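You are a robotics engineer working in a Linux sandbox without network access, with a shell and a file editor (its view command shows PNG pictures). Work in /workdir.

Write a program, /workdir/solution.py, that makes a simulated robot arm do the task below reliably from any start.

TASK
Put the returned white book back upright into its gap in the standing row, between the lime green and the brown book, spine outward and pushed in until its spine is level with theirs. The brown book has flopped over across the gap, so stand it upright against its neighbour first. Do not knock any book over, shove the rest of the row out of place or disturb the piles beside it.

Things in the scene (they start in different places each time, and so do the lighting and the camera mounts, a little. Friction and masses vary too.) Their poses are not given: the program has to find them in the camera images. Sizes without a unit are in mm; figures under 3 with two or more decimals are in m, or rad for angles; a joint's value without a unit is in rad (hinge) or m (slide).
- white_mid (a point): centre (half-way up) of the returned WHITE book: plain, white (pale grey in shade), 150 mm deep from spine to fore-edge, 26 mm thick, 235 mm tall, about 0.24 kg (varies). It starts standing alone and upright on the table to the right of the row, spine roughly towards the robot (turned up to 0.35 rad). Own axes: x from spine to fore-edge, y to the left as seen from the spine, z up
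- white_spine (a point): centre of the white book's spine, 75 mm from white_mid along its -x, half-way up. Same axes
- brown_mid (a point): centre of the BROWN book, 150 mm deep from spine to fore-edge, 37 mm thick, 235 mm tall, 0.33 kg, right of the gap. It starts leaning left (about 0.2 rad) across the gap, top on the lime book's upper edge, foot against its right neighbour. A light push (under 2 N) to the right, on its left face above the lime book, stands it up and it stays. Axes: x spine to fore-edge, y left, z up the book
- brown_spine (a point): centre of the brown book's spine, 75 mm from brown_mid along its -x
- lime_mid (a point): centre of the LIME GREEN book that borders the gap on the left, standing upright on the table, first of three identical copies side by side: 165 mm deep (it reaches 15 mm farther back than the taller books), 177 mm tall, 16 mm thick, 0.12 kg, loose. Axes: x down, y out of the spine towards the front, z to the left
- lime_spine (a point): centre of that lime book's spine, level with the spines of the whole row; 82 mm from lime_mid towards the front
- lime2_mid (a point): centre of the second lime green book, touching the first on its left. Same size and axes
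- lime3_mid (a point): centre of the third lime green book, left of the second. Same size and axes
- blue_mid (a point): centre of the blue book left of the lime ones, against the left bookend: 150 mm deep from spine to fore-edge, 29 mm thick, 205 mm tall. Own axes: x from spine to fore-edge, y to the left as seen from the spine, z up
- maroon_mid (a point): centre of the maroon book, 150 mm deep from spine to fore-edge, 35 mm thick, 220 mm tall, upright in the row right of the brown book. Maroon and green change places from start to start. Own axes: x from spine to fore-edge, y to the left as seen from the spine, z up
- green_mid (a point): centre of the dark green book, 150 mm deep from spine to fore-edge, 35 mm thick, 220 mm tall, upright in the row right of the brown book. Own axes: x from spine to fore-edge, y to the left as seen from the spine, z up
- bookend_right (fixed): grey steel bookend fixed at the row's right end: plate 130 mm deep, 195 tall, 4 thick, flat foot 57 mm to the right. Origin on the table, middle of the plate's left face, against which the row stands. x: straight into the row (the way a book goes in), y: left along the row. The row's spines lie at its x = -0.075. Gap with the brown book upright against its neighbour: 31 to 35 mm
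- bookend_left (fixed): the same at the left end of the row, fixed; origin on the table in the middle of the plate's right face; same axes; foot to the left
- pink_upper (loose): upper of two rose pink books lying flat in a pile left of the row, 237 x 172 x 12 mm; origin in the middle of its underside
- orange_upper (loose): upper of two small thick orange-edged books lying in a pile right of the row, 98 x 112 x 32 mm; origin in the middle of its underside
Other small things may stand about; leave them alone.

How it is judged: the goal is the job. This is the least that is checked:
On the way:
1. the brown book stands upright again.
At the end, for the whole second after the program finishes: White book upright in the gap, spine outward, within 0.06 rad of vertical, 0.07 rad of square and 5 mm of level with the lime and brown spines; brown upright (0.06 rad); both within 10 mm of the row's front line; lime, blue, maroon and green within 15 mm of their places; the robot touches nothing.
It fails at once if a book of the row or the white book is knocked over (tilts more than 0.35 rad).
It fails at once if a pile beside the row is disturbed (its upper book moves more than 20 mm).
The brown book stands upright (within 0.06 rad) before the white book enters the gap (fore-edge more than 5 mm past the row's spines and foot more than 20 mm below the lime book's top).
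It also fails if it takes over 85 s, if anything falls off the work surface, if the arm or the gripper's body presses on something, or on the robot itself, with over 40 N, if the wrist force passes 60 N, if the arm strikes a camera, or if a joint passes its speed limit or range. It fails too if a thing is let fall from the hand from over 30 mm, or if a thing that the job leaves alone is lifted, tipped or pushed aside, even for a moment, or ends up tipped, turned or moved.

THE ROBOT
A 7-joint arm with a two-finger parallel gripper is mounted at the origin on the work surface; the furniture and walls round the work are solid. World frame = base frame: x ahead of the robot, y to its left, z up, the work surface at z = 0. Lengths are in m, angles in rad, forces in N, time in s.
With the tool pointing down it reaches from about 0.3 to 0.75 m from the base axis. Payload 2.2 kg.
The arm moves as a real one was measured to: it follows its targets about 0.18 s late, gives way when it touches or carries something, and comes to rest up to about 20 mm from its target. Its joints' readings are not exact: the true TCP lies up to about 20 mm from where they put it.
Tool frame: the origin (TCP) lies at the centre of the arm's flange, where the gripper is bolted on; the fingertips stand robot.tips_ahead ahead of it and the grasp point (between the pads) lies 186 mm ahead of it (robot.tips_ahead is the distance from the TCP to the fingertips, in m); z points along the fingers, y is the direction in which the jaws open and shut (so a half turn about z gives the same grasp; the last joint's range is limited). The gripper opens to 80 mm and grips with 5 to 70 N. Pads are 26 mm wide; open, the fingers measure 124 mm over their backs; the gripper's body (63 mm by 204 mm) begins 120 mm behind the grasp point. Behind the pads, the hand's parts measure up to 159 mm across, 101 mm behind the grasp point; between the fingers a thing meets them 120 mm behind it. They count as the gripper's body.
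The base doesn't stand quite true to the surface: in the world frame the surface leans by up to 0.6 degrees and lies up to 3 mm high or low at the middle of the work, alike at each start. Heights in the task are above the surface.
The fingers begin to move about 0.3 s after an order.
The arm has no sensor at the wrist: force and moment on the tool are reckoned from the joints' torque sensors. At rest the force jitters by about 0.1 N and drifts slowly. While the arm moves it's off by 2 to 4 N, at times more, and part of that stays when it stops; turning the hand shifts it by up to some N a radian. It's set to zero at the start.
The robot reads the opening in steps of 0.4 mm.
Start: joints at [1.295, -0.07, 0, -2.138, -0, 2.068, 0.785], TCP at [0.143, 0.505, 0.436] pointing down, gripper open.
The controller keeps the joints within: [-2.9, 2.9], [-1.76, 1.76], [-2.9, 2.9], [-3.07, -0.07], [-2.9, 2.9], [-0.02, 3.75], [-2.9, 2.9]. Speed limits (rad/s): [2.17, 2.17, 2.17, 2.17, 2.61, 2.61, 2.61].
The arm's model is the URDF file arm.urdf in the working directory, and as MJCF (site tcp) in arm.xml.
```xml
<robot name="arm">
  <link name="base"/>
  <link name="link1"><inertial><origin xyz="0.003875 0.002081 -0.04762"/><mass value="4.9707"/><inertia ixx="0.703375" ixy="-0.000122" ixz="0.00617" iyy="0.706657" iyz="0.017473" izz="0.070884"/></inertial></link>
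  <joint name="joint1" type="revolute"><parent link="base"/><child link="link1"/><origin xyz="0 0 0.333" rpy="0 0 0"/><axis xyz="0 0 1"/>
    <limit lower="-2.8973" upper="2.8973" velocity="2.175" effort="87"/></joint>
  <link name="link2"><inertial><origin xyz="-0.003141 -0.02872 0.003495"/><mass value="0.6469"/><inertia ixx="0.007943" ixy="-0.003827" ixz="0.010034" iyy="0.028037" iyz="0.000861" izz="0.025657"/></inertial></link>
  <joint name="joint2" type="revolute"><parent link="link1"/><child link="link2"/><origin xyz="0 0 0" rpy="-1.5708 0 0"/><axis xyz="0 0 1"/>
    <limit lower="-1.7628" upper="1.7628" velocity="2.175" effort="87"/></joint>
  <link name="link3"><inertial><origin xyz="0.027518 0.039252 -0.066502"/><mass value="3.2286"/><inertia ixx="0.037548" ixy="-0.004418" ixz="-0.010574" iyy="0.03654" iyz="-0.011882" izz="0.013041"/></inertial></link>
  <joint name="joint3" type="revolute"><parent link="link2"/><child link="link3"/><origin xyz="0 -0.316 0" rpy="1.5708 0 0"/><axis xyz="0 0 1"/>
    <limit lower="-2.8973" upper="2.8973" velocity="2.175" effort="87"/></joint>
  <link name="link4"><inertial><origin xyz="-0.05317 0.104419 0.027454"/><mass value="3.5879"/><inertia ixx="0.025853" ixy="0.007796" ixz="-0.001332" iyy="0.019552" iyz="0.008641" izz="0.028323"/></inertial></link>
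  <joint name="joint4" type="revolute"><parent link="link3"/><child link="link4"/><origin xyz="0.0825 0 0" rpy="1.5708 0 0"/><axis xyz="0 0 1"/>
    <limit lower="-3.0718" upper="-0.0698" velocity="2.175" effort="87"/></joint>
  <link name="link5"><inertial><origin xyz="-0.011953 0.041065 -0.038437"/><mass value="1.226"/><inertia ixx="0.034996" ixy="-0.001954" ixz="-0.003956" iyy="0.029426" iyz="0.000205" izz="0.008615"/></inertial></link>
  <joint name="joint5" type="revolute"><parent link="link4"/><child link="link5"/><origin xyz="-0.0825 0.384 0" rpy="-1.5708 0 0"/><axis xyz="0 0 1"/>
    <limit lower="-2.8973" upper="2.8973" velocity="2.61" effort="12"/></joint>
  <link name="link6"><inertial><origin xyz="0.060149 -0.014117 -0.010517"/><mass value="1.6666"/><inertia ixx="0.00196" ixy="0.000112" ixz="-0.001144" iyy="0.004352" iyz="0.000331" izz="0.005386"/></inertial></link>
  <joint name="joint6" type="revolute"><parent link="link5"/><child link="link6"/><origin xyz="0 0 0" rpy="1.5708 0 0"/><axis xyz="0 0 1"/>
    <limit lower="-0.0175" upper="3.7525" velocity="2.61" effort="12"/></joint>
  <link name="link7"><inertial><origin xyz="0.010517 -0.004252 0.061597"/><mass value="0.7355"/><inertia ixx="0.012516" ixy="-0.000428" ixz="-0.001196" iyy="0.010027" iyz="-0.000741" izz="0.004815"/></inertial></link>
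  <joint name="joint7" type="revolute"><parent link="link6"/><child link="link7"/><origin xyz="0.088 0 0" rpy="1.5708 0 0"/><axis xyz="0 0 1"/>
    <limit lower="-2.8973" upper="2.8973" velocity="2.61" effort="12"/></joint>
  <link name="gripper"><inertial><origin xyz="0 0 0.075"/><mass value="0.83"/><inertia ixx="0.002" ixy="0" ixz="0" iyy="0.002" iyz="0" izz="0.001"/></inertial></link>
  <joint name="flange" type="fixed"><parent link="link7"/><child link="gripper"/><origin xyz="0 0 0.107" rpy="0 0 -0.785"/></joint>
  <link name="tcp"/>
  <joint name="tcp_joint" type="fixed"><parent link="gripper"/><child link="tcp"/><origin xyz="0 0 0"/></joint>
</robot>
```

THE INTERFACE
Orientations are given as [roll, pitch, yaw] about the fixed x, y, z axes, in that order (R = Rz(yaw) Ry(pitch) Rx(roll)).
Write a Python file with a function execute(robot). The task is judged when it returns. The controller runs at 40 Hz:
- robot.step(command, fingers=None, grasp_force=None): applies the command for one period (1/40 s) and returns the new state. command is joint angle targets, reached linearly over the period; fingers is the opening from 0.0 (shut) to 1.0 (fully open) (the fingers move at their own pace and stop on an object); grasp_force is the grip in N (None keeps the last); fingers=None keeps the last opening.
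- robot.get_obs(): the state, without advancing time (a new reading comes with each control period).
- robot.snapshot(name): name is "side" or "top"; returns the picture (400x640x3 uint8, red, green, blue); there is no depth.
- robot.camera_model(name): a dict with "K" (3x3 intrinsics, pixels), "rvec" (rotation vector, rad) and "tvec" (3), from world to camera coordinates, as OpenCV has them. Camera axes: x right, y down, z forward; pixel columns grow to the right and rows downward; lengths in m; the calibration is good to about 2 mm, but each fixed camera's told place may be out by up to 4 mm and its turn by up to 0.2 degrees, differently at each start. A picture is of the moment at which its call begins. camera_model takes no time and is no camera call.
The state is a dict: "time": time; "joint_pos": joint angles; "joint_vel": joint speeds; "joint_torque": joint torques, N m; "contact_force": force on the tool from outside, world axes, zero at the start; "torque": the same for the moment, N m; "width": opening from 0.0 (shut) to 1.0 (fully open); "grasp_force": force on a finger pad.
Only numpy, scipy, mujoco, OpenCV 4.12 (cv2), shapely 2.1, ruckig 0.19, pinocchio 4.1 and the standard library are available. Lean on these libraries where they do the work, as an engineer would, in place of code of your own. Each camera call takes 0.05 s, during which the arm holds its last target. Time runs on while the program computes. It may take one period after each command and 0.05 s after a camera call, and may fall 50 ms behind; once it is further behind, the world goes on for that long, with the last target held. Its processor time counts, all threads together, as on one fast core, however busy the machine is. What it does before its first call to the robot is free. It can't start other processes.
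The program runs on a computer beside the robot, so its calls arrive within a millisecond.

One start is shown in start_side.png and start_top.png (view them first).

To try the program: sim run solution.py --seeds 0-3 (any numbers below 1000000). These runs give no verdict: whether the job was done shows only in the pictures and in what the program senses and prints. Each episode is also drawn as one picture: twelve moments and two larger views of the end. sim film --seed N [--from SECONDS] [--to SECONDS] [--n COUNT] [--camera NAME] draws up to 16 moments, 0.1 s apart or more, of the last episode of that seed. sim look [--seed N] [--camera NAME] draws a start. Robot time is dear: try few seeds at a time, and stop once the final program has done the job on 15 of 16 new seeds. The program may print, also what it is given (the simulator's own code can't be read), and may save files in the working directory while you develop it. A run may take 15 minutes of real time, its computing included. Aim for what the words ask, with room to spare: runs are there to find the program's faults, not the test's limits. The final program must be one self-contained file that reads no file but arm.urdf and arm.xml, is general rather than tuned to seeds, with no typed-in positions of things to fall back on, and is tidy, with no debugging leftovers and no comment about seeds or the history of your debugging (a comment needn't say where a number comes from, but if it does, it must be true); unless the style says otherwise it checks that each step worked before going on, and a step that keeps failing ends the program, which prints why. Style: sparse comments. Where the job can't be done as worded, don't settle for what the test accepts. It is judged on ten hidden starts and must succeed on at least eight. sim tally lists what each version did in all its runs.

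View /workdir/start_side.png

View /workdir/start_top.png

```bash
cd /workdir; ls -la; cat arm.xml; sim --help; nproc; python -V
```

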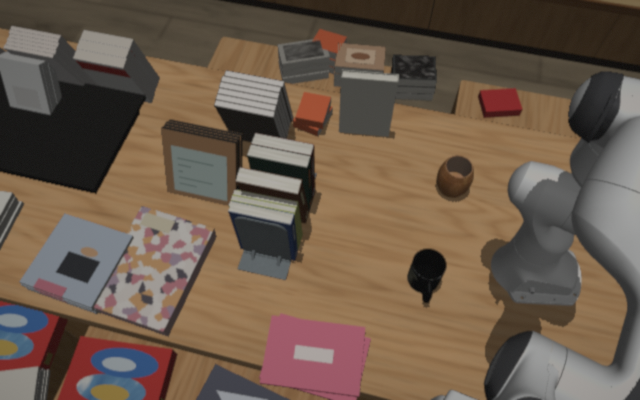

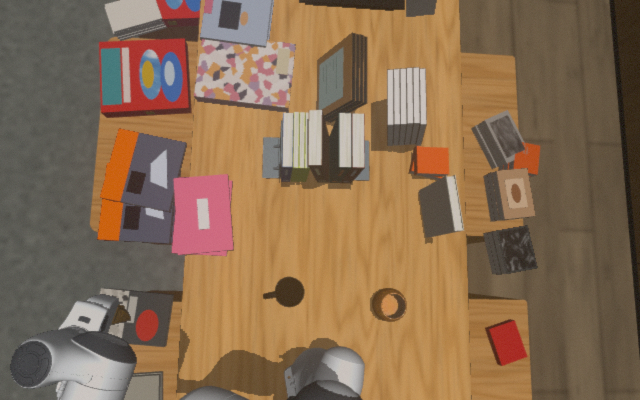

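```text
total 684
drwxr-xr-x  3 agent agent   4096 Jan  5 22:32 .
drwxr-xr-x 23 root  root    4096 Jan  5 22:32 ..
-rw-r--r--  1 agent agent   3563 Jan  1  1970 arm.urdf
-rw-r--r--  1 agent agent   2535 Jan  1  1970 arm.xml
drwxr-xr-x  2 agent agent   4096 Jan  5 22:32 pics
-rw-r--r--  1 agent agent 297095 Jan  1  1970 start_side.png
-rw-r--r--  1 agent agent 377478 Jan  1  1970 start_top.png
<mujoco model="arm">
  <compiler angle="radian" eulerseq="XYZ"/>
  <worldbody>
    <body name="link1" pos="0 0 0.333" euler="0 0 0">
      <joint name="joint1" axis="0 0 1" range="-2.8973 2.8973" armature="0.0347"/>
      <inertial pos="0.003875 0.002081 -0.04762" mass="4.9707" fullinertia="0.703375 0.706657 0.070884 -0.000122 0.00617 0.017473"/>
      <body name="link2" pos="0 0 0" euler="-1.5708 0 0">
        <joint name="joint2" axis="0 0 1" range="-1.7628 1.7628" armature="0.0878"/>
        <inertial pos="-0.003141 -0.02872 0.003495" mass="0.6469" fullinertia="0.007943 0.028037 0.025657 -0.003827 0.010034 0.000861"/>
        <body name="link3" pos="0 -0.316 0" euler="1.5708 0 0">
          <joint name="joint3" axis="0 0 1" range="-2.8973 2.8973" armature="0.0958"/>
          <inertial pos="0.027518 0.039252 -0.066502" mass="3.2286" fullinertia="0.037548 0.03654 0.013041 -0.004418 -0.010574 -0.011882"/>
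          <body name="link4" pos="0.0825 0 0" euler="1.5708 0 0">
            <joint name="joint4" axis="0 0 1" range="-3.0718 -0.0698" armature="0.032"/>
            <inertial pos="-0.05317 0.104419 0.027454" mass="3.5879" fullinertia="0.025853 0.019552 0.028323 0.007796 -0.001332 0.008641"/>
            <body name="link5" pos="-0.0825 0.384 0" euler="-1.5708 0 0">
              <joint name="joint5" axis="0 0 1" range="-2.8973 2.8973" armature="0.0621"/>
              <inertial pos="-0.011953 0.041065 -0.038437" mass="1.226" fullinertia="0.034996 0.029426 0.008615 -0.001954 -0.003956 0.000205"/>
              <body name="link6" pos="0 0 0" euler="1.5708 0 0">
                <joint name="joint6" axis="0 0 1" range="-0.0175 3.7525" armature="0.0664"/>
                <inertial pos="0.060149 -0.014117 -0.010517" mass="1.6666" fullinertia="0.00196 0.004352 0.005386 0.000112 -0.001144 0.000331"/>
                <body name="link7" pos="0.088 0 0" euler="1.5708 0 0">
                  <joint name="joint7" axis="0 0 1" range="-2.8973 2.8973" armature="0.021"/>
                  <inertial pos="0.010517 -0.004252 0.061597" mass="0.7355" fullinertia="0.012516 0.010027 0.004815 -0.000428 -0.001196 -0.000741"/>
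                  <body name="gripper" pos="0 0 0.107" euler="0 0 -0.785">
                    <inertial pos="0 0 0.075" mass="0.83" diaginertia="0.002 0.002 0.001"/>
                    <site name="tcp" pos="0 0 0"/>
                  </body>
                </body>
              </body>
            </body>
          </body>
        </body>
      </body>
    </body>
  </worldbody>
</mujoco>usage: sim [-h] {run,look,film,tally} ...

positional arguments:
  {run,look,film,tally}

options:
  -h, --help            show this help message and exit
4
Python 3.13.15
```

```bash
cd /workdir; for c in run look film tally; do sim $c --help; done; sim look --seed 1; ls pics
python -c "
import cv2
for n,(x,y,w,h) in dict(top=(240,80,240,180),side=(190,50,240,240)).items():
    im=cv2.imread(f'start_{n}.png');cv2.imwrite(f'/tmp/{n}.png',cv2.resize(im[y:y+h,x:x+w],None,fx=5,fy=5,interpolation=cv2.INTER_CUBIC))"
```

View /tmp/top.png

View /tmp/side.png

```text
usage: sim run [-h] [--seeds SEEDS] [--film] program

positional arguments:
  program

options:
  -h, --help     show this help message and exit
  --seeds SEEDS
  --film
usage: sim look [-h] [--seed SEED] [--camera CAMERA]

options:
  -h, --help       show this help message and exit
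  --seed SEED
  --camera CAMERA
usage: sim film [-h] [--seed SEED] [--from START] [--to STOP] [--n N]
                [--camera CAMERA]

options:
  -h, --help       show this help message and exit
  --seed SEED
  --from START
  --to STOP
  --n N
  --camera CAMERA
usage: sim tally [-h] [program]

positional arguments:
  program

options:
  -h, --help  show this help message and exit
picture: /workdir/pics/look_1.png
look_1.png
```

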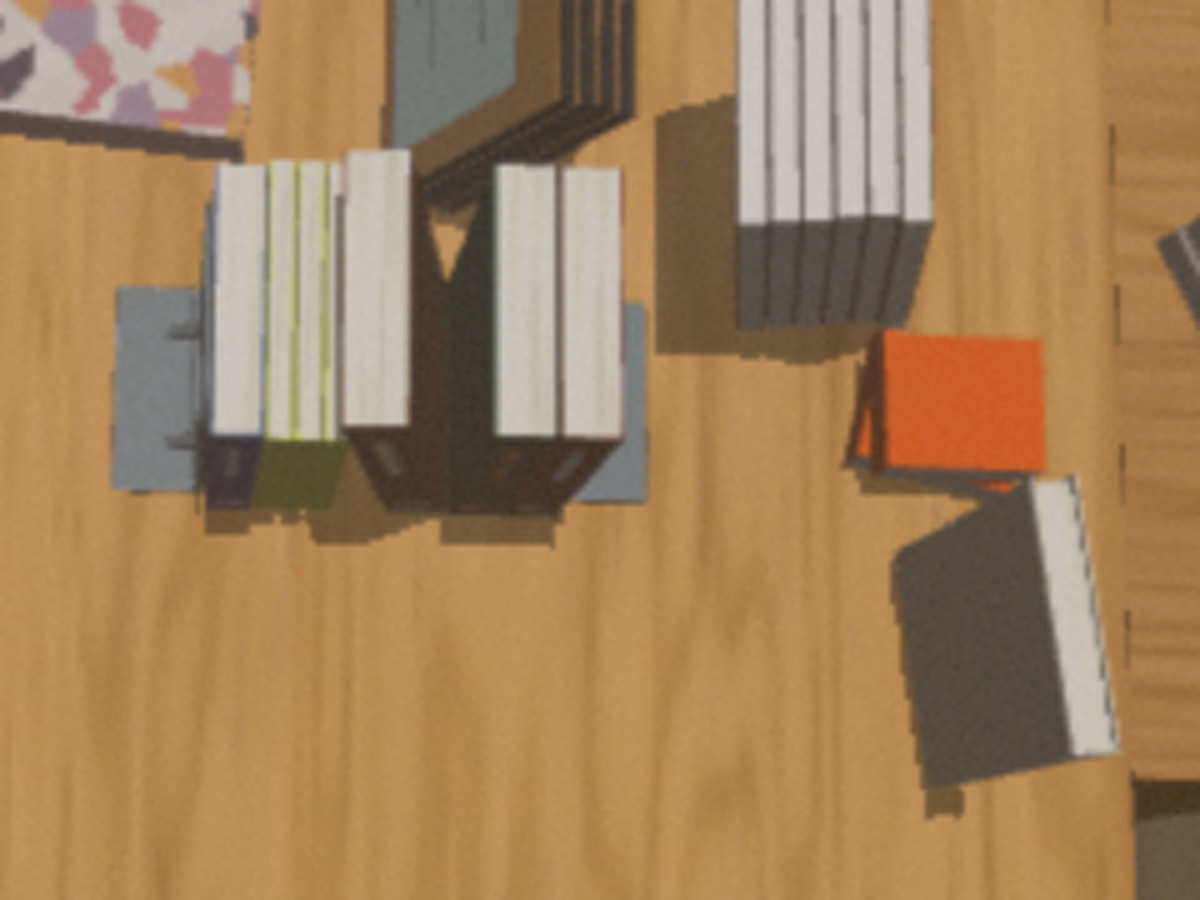

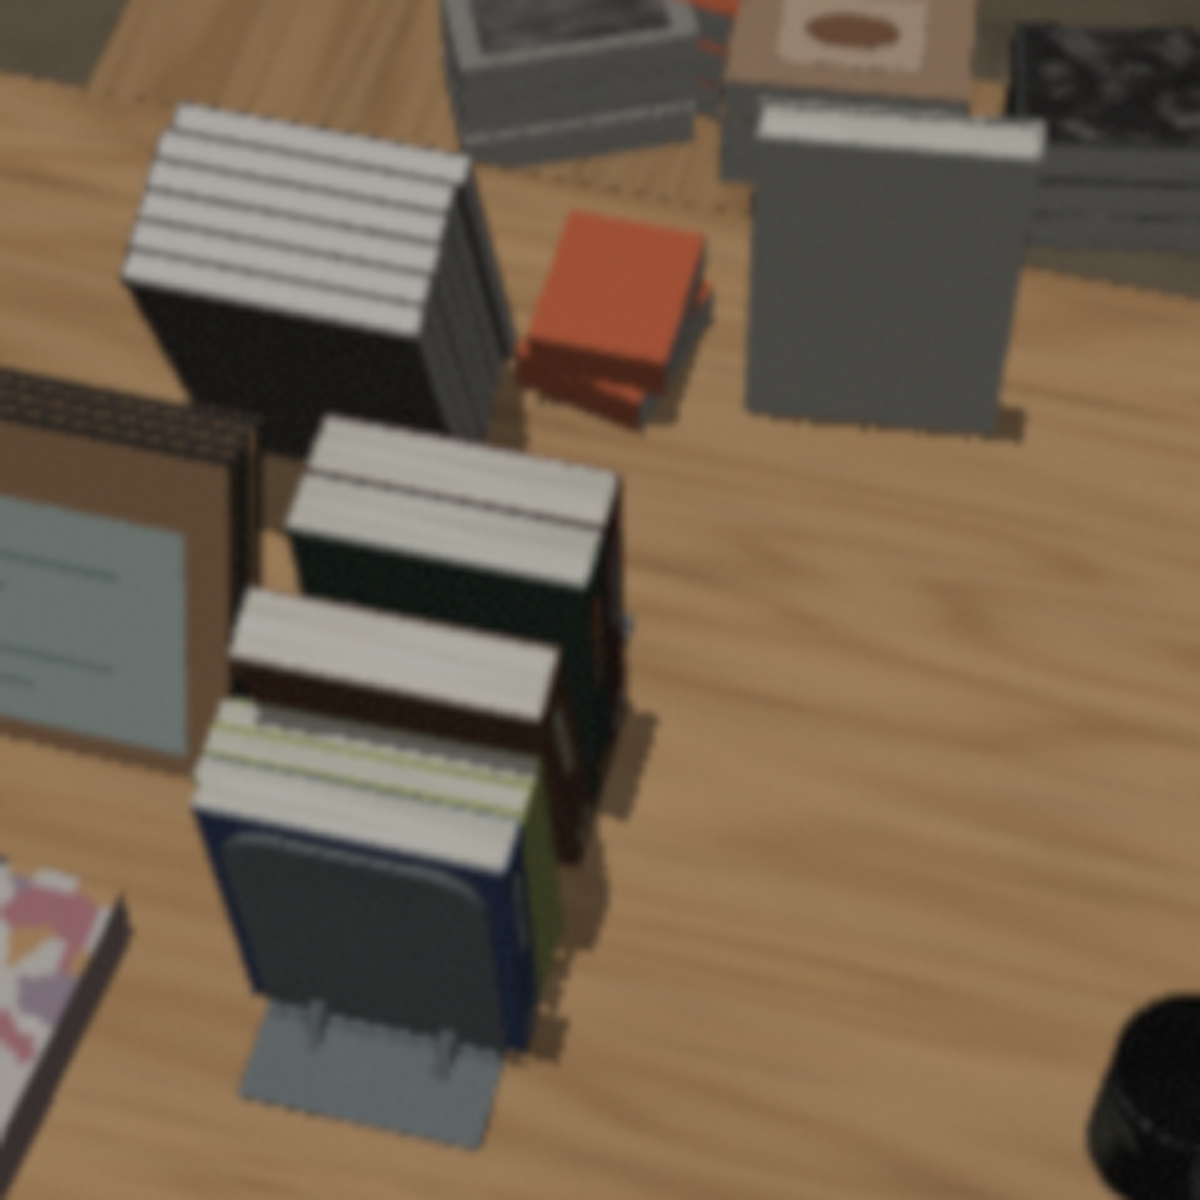

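```bash
cd /workdir; mkdir -p dev data; cat > dev/cap.py <<'E'
import numpy as np, pickle, os
def execute(robot):
    d={n:(robot.snapshot(n),robot.camera_model(n)) for n in('top','side')}
    d['obs']=robot.get_obs()
    i=len([f for f in os.listdir('data') if f.startswith('start')])
    pickle.dump(d,open(f'data/start_{int(d["top"][0].sum())}.pkl','wb'))
    print(int(d["top"][0].sum()),robot.tips_ahead,[a for a in dir(robot) if a[0]!='_'],d['top'][1],d['side'][1],d['obs'])
E
time sim run dev/cap.py --seeds 0-5; ls data pics
```

View /workdir/pics/look_1.png

```text
seed 0: ran (1.4 s)
  peaks (forces smoothed over 0.04 s; joint_speed as a share of its limit): {'wrist_N': 0.04, 'joint_speed': 0.0}
  printed:
    90657780 0.2053 ['IKError', 'camera_model', 'get_obs', 'snapshot', 'step', 'tips_ahead'] {'K': array([[454.93810874,   0.        , 316.41179969],
           [  0.        , 454.93810874, 200.46737993],
           [  0.        ,   0.        ,   1.        ]]), 'rvec': array([ 2.19130845, -2.1656902 ,  0.28420263]), 'tvec': array([0.01266054, 0.52741885, 1.32715612])} {'K': array([[524.20251494,   0.        , 320.39997683],
           [  0.        , 524.20251494, 206.85358125],
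           [  0.        ,   0.        ,   1.        ]]), 'rvec': array([ 0.30571301, -2.96303418,  0.78651775]), 'tvec': array([0.48802867, 0.14086767, 1.35071929])} {'time': 0.1, 'joint_pos': array([ 1.29500002e+00, -6.25423341e-02, -5.07260514e-07, -2.13750829e+00,
           -1.44672450e-06,  2.06779475e+00,  7.84999490e-01]), 'joint_vel': array([ 0.00012008,  0.00073699, -0.00108706,  0.000797  ,  0.0004295 ,
           -0.0004508 ,  0.00020528]), 'joint_torque': array([  0.22851301, -28.88581156,   0.16800295,  23.2764602 ,
             0.6087979 ,   2.54404868,   0.0425413 ]), 'contact_force': array([ 0.09154525, -0.14887615,  0.07972759]), 'torque': array([-0.01864938, -0.01788467,  0.00153685]), 'grasp_force': 0.0, 'width': 1.0002857142857144}
seed 1: ran (1.4 s)
  peaks (forces smoothed over 0.04 s; joint_speed as a share of its limit): {'wrist_N': 0.04, 'joint_speed': 0.0}
  printed:
    90159885 0.2053 ['IKError', 'camera_model', 'get_obs', 'snapshot', 'step', 'tips_ahead'] {'K': array([[454.93810874,   0.        , 316.41179969],
           [  0.        , 454.93810874, 200.46737993],
           [  0.        ,   0.        ,   1.        ]]), 'rvec': array([ 2.18001784, -2.20739237,  0.26512085]), 'tvec': array([0.00477989, 0.4961565 , 1.33560323])} {'K': array([[524.20251494,   0.        , 320.39997683],
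           [  0.        , 524.20251494, 206.85358125],
           [  0.        ,   0.        ,   1.        ]]), 'rvec': array([ 0.266905  , -2.97878213,  0.77999128]), 'tvec': array([0.48808715, 0.12997638, 1.38010591])} {'time': 0.1, 'joint_pos': array([ 1.29499999e+00, -6.25410651e-02, -2.14083634e-07, -2.13750587e+00,
            6.61159095e-08,  2.06779165e+00,  7.85000631e-01]), 'joint_vel': array([-0.00112082, -0.00084265,  0.00044846,  0.00020218, -0.0015348 ,
            0.00083562,  0.00125614]), 'joint_torque': array([ 1.53488658e-01, -2.89049965e+01,  9.50509424e-02,  2.33064366e+01,
            5.63072365e-01,  2.54193734e+00,  2.33015821e-02]), 'contact_force': array([ 0.03511233, -0.06947947,  0.02712689]), 'torque': array([ 0.00173383,  0.00872591, -0.00313094]), 'grasp_force': 0.0, 'width': 1.0002857142857144}
seed 2: ran (1.4 s)
  peaks (forces smoothed over 0.04 s; joint_speed as a share of its limit): {'wrist_N': 0.04, 'joint_speed': 0.0}
  printed:
    91362657 0.2053 ['IKError', 'camera_model', 'get_obs', 'snapshot', 'step', 'tips_ahead'] {'K': array([[454.93810874,   0.        , 316.41179969],
           [  0.        , 454.93810874, 200.46737993],
           [  0.        ,   0.        ,   1.        ]]), 'rvec': array([ 2.15257757, -2.20116078,  0.27102557]), 'tvec': array([0.01773639, 0.51067497, 1.35367888])} {'K': array([[524.20251494,   0.        , 320.39997683],
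           [  0.        , 524.20251494, 206.85358125],
           [  0.        ,   0.        ,   1.        ]]), 'rvec': array([ 0.30253937, -2.96791238,  0.75250801]), 'tvec': array([0.51748172, 0.12285626, 1.36348725])} {'time': 0.1, 'joint_pos': array([ 1.29500171e+00, -6.25413901e-02,  4.56807539e-07, -2.13750751e+00,
           -5.46845907e-07,  2.06779271e+00,  7.84997435e-01]), 'joint_vel': array([ 0.0007076 , -0.00032549,  0.00110241,  0.00102537, -0.00030174,
           -0.00070721,  0.00063197]), 'joint_torque': array([ 1.10910573e-01, -2.89801082e+01,  6.86157628e-02,  2.34064206e+01,
            5.31046590e-01,  2.57237338e+00,  2.85833737e-02]), 'contact_force': array([-0.10924858, -0.1851436 , -0.25036161]), 'torque': array([ 0.0061904 ,  0.02035531, -0.01436183]), 'grasp_force': 0.0, 'width': 1.0002857142857144}
seed 3: ran (1.4 s)
  peaks (forces smoothed over 0.04 s; joint_speed as a share of its limit): {'wrist_N': 0.04, 'joint_speed': 0.0}
  printed:
    90556938 0.2053 ['IKError', 'camera_model', 'get_obs', 'snapshot', 'step', 'tips_ahead'] {'K': array([[454.93810874,   0.        , 316.41179969],
           [  0.        , 454.93810874, 200.46737993],
           [  0.        ,   0.        ,   1.        ]]), 'rvec': array([ 2.17786682, -2.19121988,  0.25907648]), 'tvec': array([0.00965542, 0.50937404, 1.35280712])} {'K': array([[524.20251494,   0.        , 320.39997683],
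           [  0.        , 524.20251494, 206.85358125],
           [  0.        ,   0.        ,   1.        ]]), 'rvec': array([ 0.41460031, -2.9640456 ,  0.75434263]), 'tvec': array([0.49641272, 0.15403674, 1.35714807])} {'time': 0.1, 'joint_pos': array([ 1.29500012e+00, -6.25420199e-02, -1.03938456e-06, -2.13750767e+00,
            2.78560788e-07,  2.06779271e+00,  7.85000477e-01]), 'joint_vel': array([-3.04086021e-05,  1.76443030e-04,  1.01238111e-03, -1.56157258e-03,
           -8.15194519e-04, -1.03466543e-04,  1.10072545e-04]), 'joint_torque': array([ 4.36317269e-02, -2.88907713e+01, -2.07353462e-02,  2.33101981e+01,
            5.56824720e-01,  2.53390284e+00,  3.55466744e-02]), 'contact_force': array([-0.27937274, -0.06073577,  0.00094025]), 'torque': array([-0.00715635,  0.02096163,  0.00722503]), 'grasp_force': 0.0, 'width': 1.0002857142857144}
seed 4: ran (1.4 s)
  peaks (forces smoothed over 0.04 s; joint_speed as a share of its limit): {'wrist_N': 0.04, 'joint_speed': 0.0}
  printed:
    92395378 0.2053 ['IKError', 'camera_model', 'get_obs', 'snapshot', 'step', 'tips_ahead'] {'K': array([[454.93810874,   0.        , 316.41179969],
           [  0.        , 454.93810874, 200.46737993],
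           [  0.        ,   0.        ,   1.        ]]), 'rvec': array([ 2.15299473, -2.20359489,  0.29258344]), 'tvec': array([0.00912744, 0.5323506 , 1.31919862])} {'K': array([[524.20251494,   0.        , 320.39997683],
           [  0.        , 524.20251494, 206.85358125],
           [  0.        ,   0.        ,   1.        ]]), 'rvec': array([ 0.3884191 , -2.95767183,  0.79457329]), 'tvec': array([0.49754217, 0.17904953, 1.36963188])} {'time': 0.1, 'joint_pos': array([ 1.29500022e+00, -6.25400665e-02, -2.53528449e-07, -2.13750692e+00,
           -1.12013073e-06,  2.06779448e+00,  7.84999962e-01]), 'joint_vel': array([-0.00062796, -0.0001259 , -0.00029394,  0.00076397, -0.00115457,
           -0.00122425, -0.00047909]), 'joint_torque': array([  0.24687481, -28.91348247,   0.1869551 ,  23.2845776 ,
             0.61055718,   2.5567366 ,   0.0353938 ]), 'contact_force': array([ 0.11366936, -0.10746817, -0.03250106]), 'torque': array([-0.01001453, -0.01936836,  0.0091914 ]), 'grasp_force': 0.0, 'width': 1.0002857142857144}
seed 5: ran (1.4 s)
  peaks (forces smoothed over 0.04 s; joint_speed as a share of its limit): {'wrist_N': 0.04, 'joint_speed': 0.0}
  printed:
    89377375 0.2053 ['IKError', 'camera_model', 'get_obs', 'snapshot', 'step', 'tips_ahead'] {'K': array([[454.93810874,   0.        , 316.41179969],
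           [  0.        , 454.93810874, 200.46737993],
           [  0.        ,   0.        ,   1.        ]]), 'rvec': array([ 2.16253926, -2.18511208,  0.29217695]), 'tvec': array([0.00755151, 0.51849318, 1.34965249])} {'K': array([[524.20251494,   0.        , 320.39997683],
           [  0.        , 524.20251494, 206.85358125],
           [  0.        ,   0.        ,   1.        ]]), 'rvec': array([ 0.24851968, -2.98795739,  0.74322169]), 'tvec': array([0.50032271, 0.09394997, 1.36339166])} {'time': 0.1, 'joint_pos': array([ 1.29499822e+00, -6.25407042e-02, -8.70262959e-07, -2.13750684e+00,
            9.08583717e-07,  2.06779401e+00,  7.85001124e-01]), 'joint_vel': array([ 2.98166207e-04, -2.33801746e-03, -6.59544336e-04, -9.54825654e-04,
           -4.29002051e-05, -1.15127892e-03,  9.81762402e-04]), 'joint_torque': array([  0.0985488 , -28.99534944,   0.03993163,  23.41725649,
             0.58876946,   2.59037786,   0.05744249]), 'contact_force': array([-0.1062582 , -0.12663864, -0.14837663]), 'torque': array([-0.03832076,  0.00977498,  0.0172411 ]), 'grasp_force': 0.0, 'width': 1.0002857142857144}
6 run
data:
start_89377375.pkl
start_90159885.pkl
start_90556938.pkl
start_90657780.pkl
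start_91362657.pkl
start_92395378.pkl

pics:
look_1.png

real	0m6.054s
user	0m0.021s
sys	0m0.004s
```

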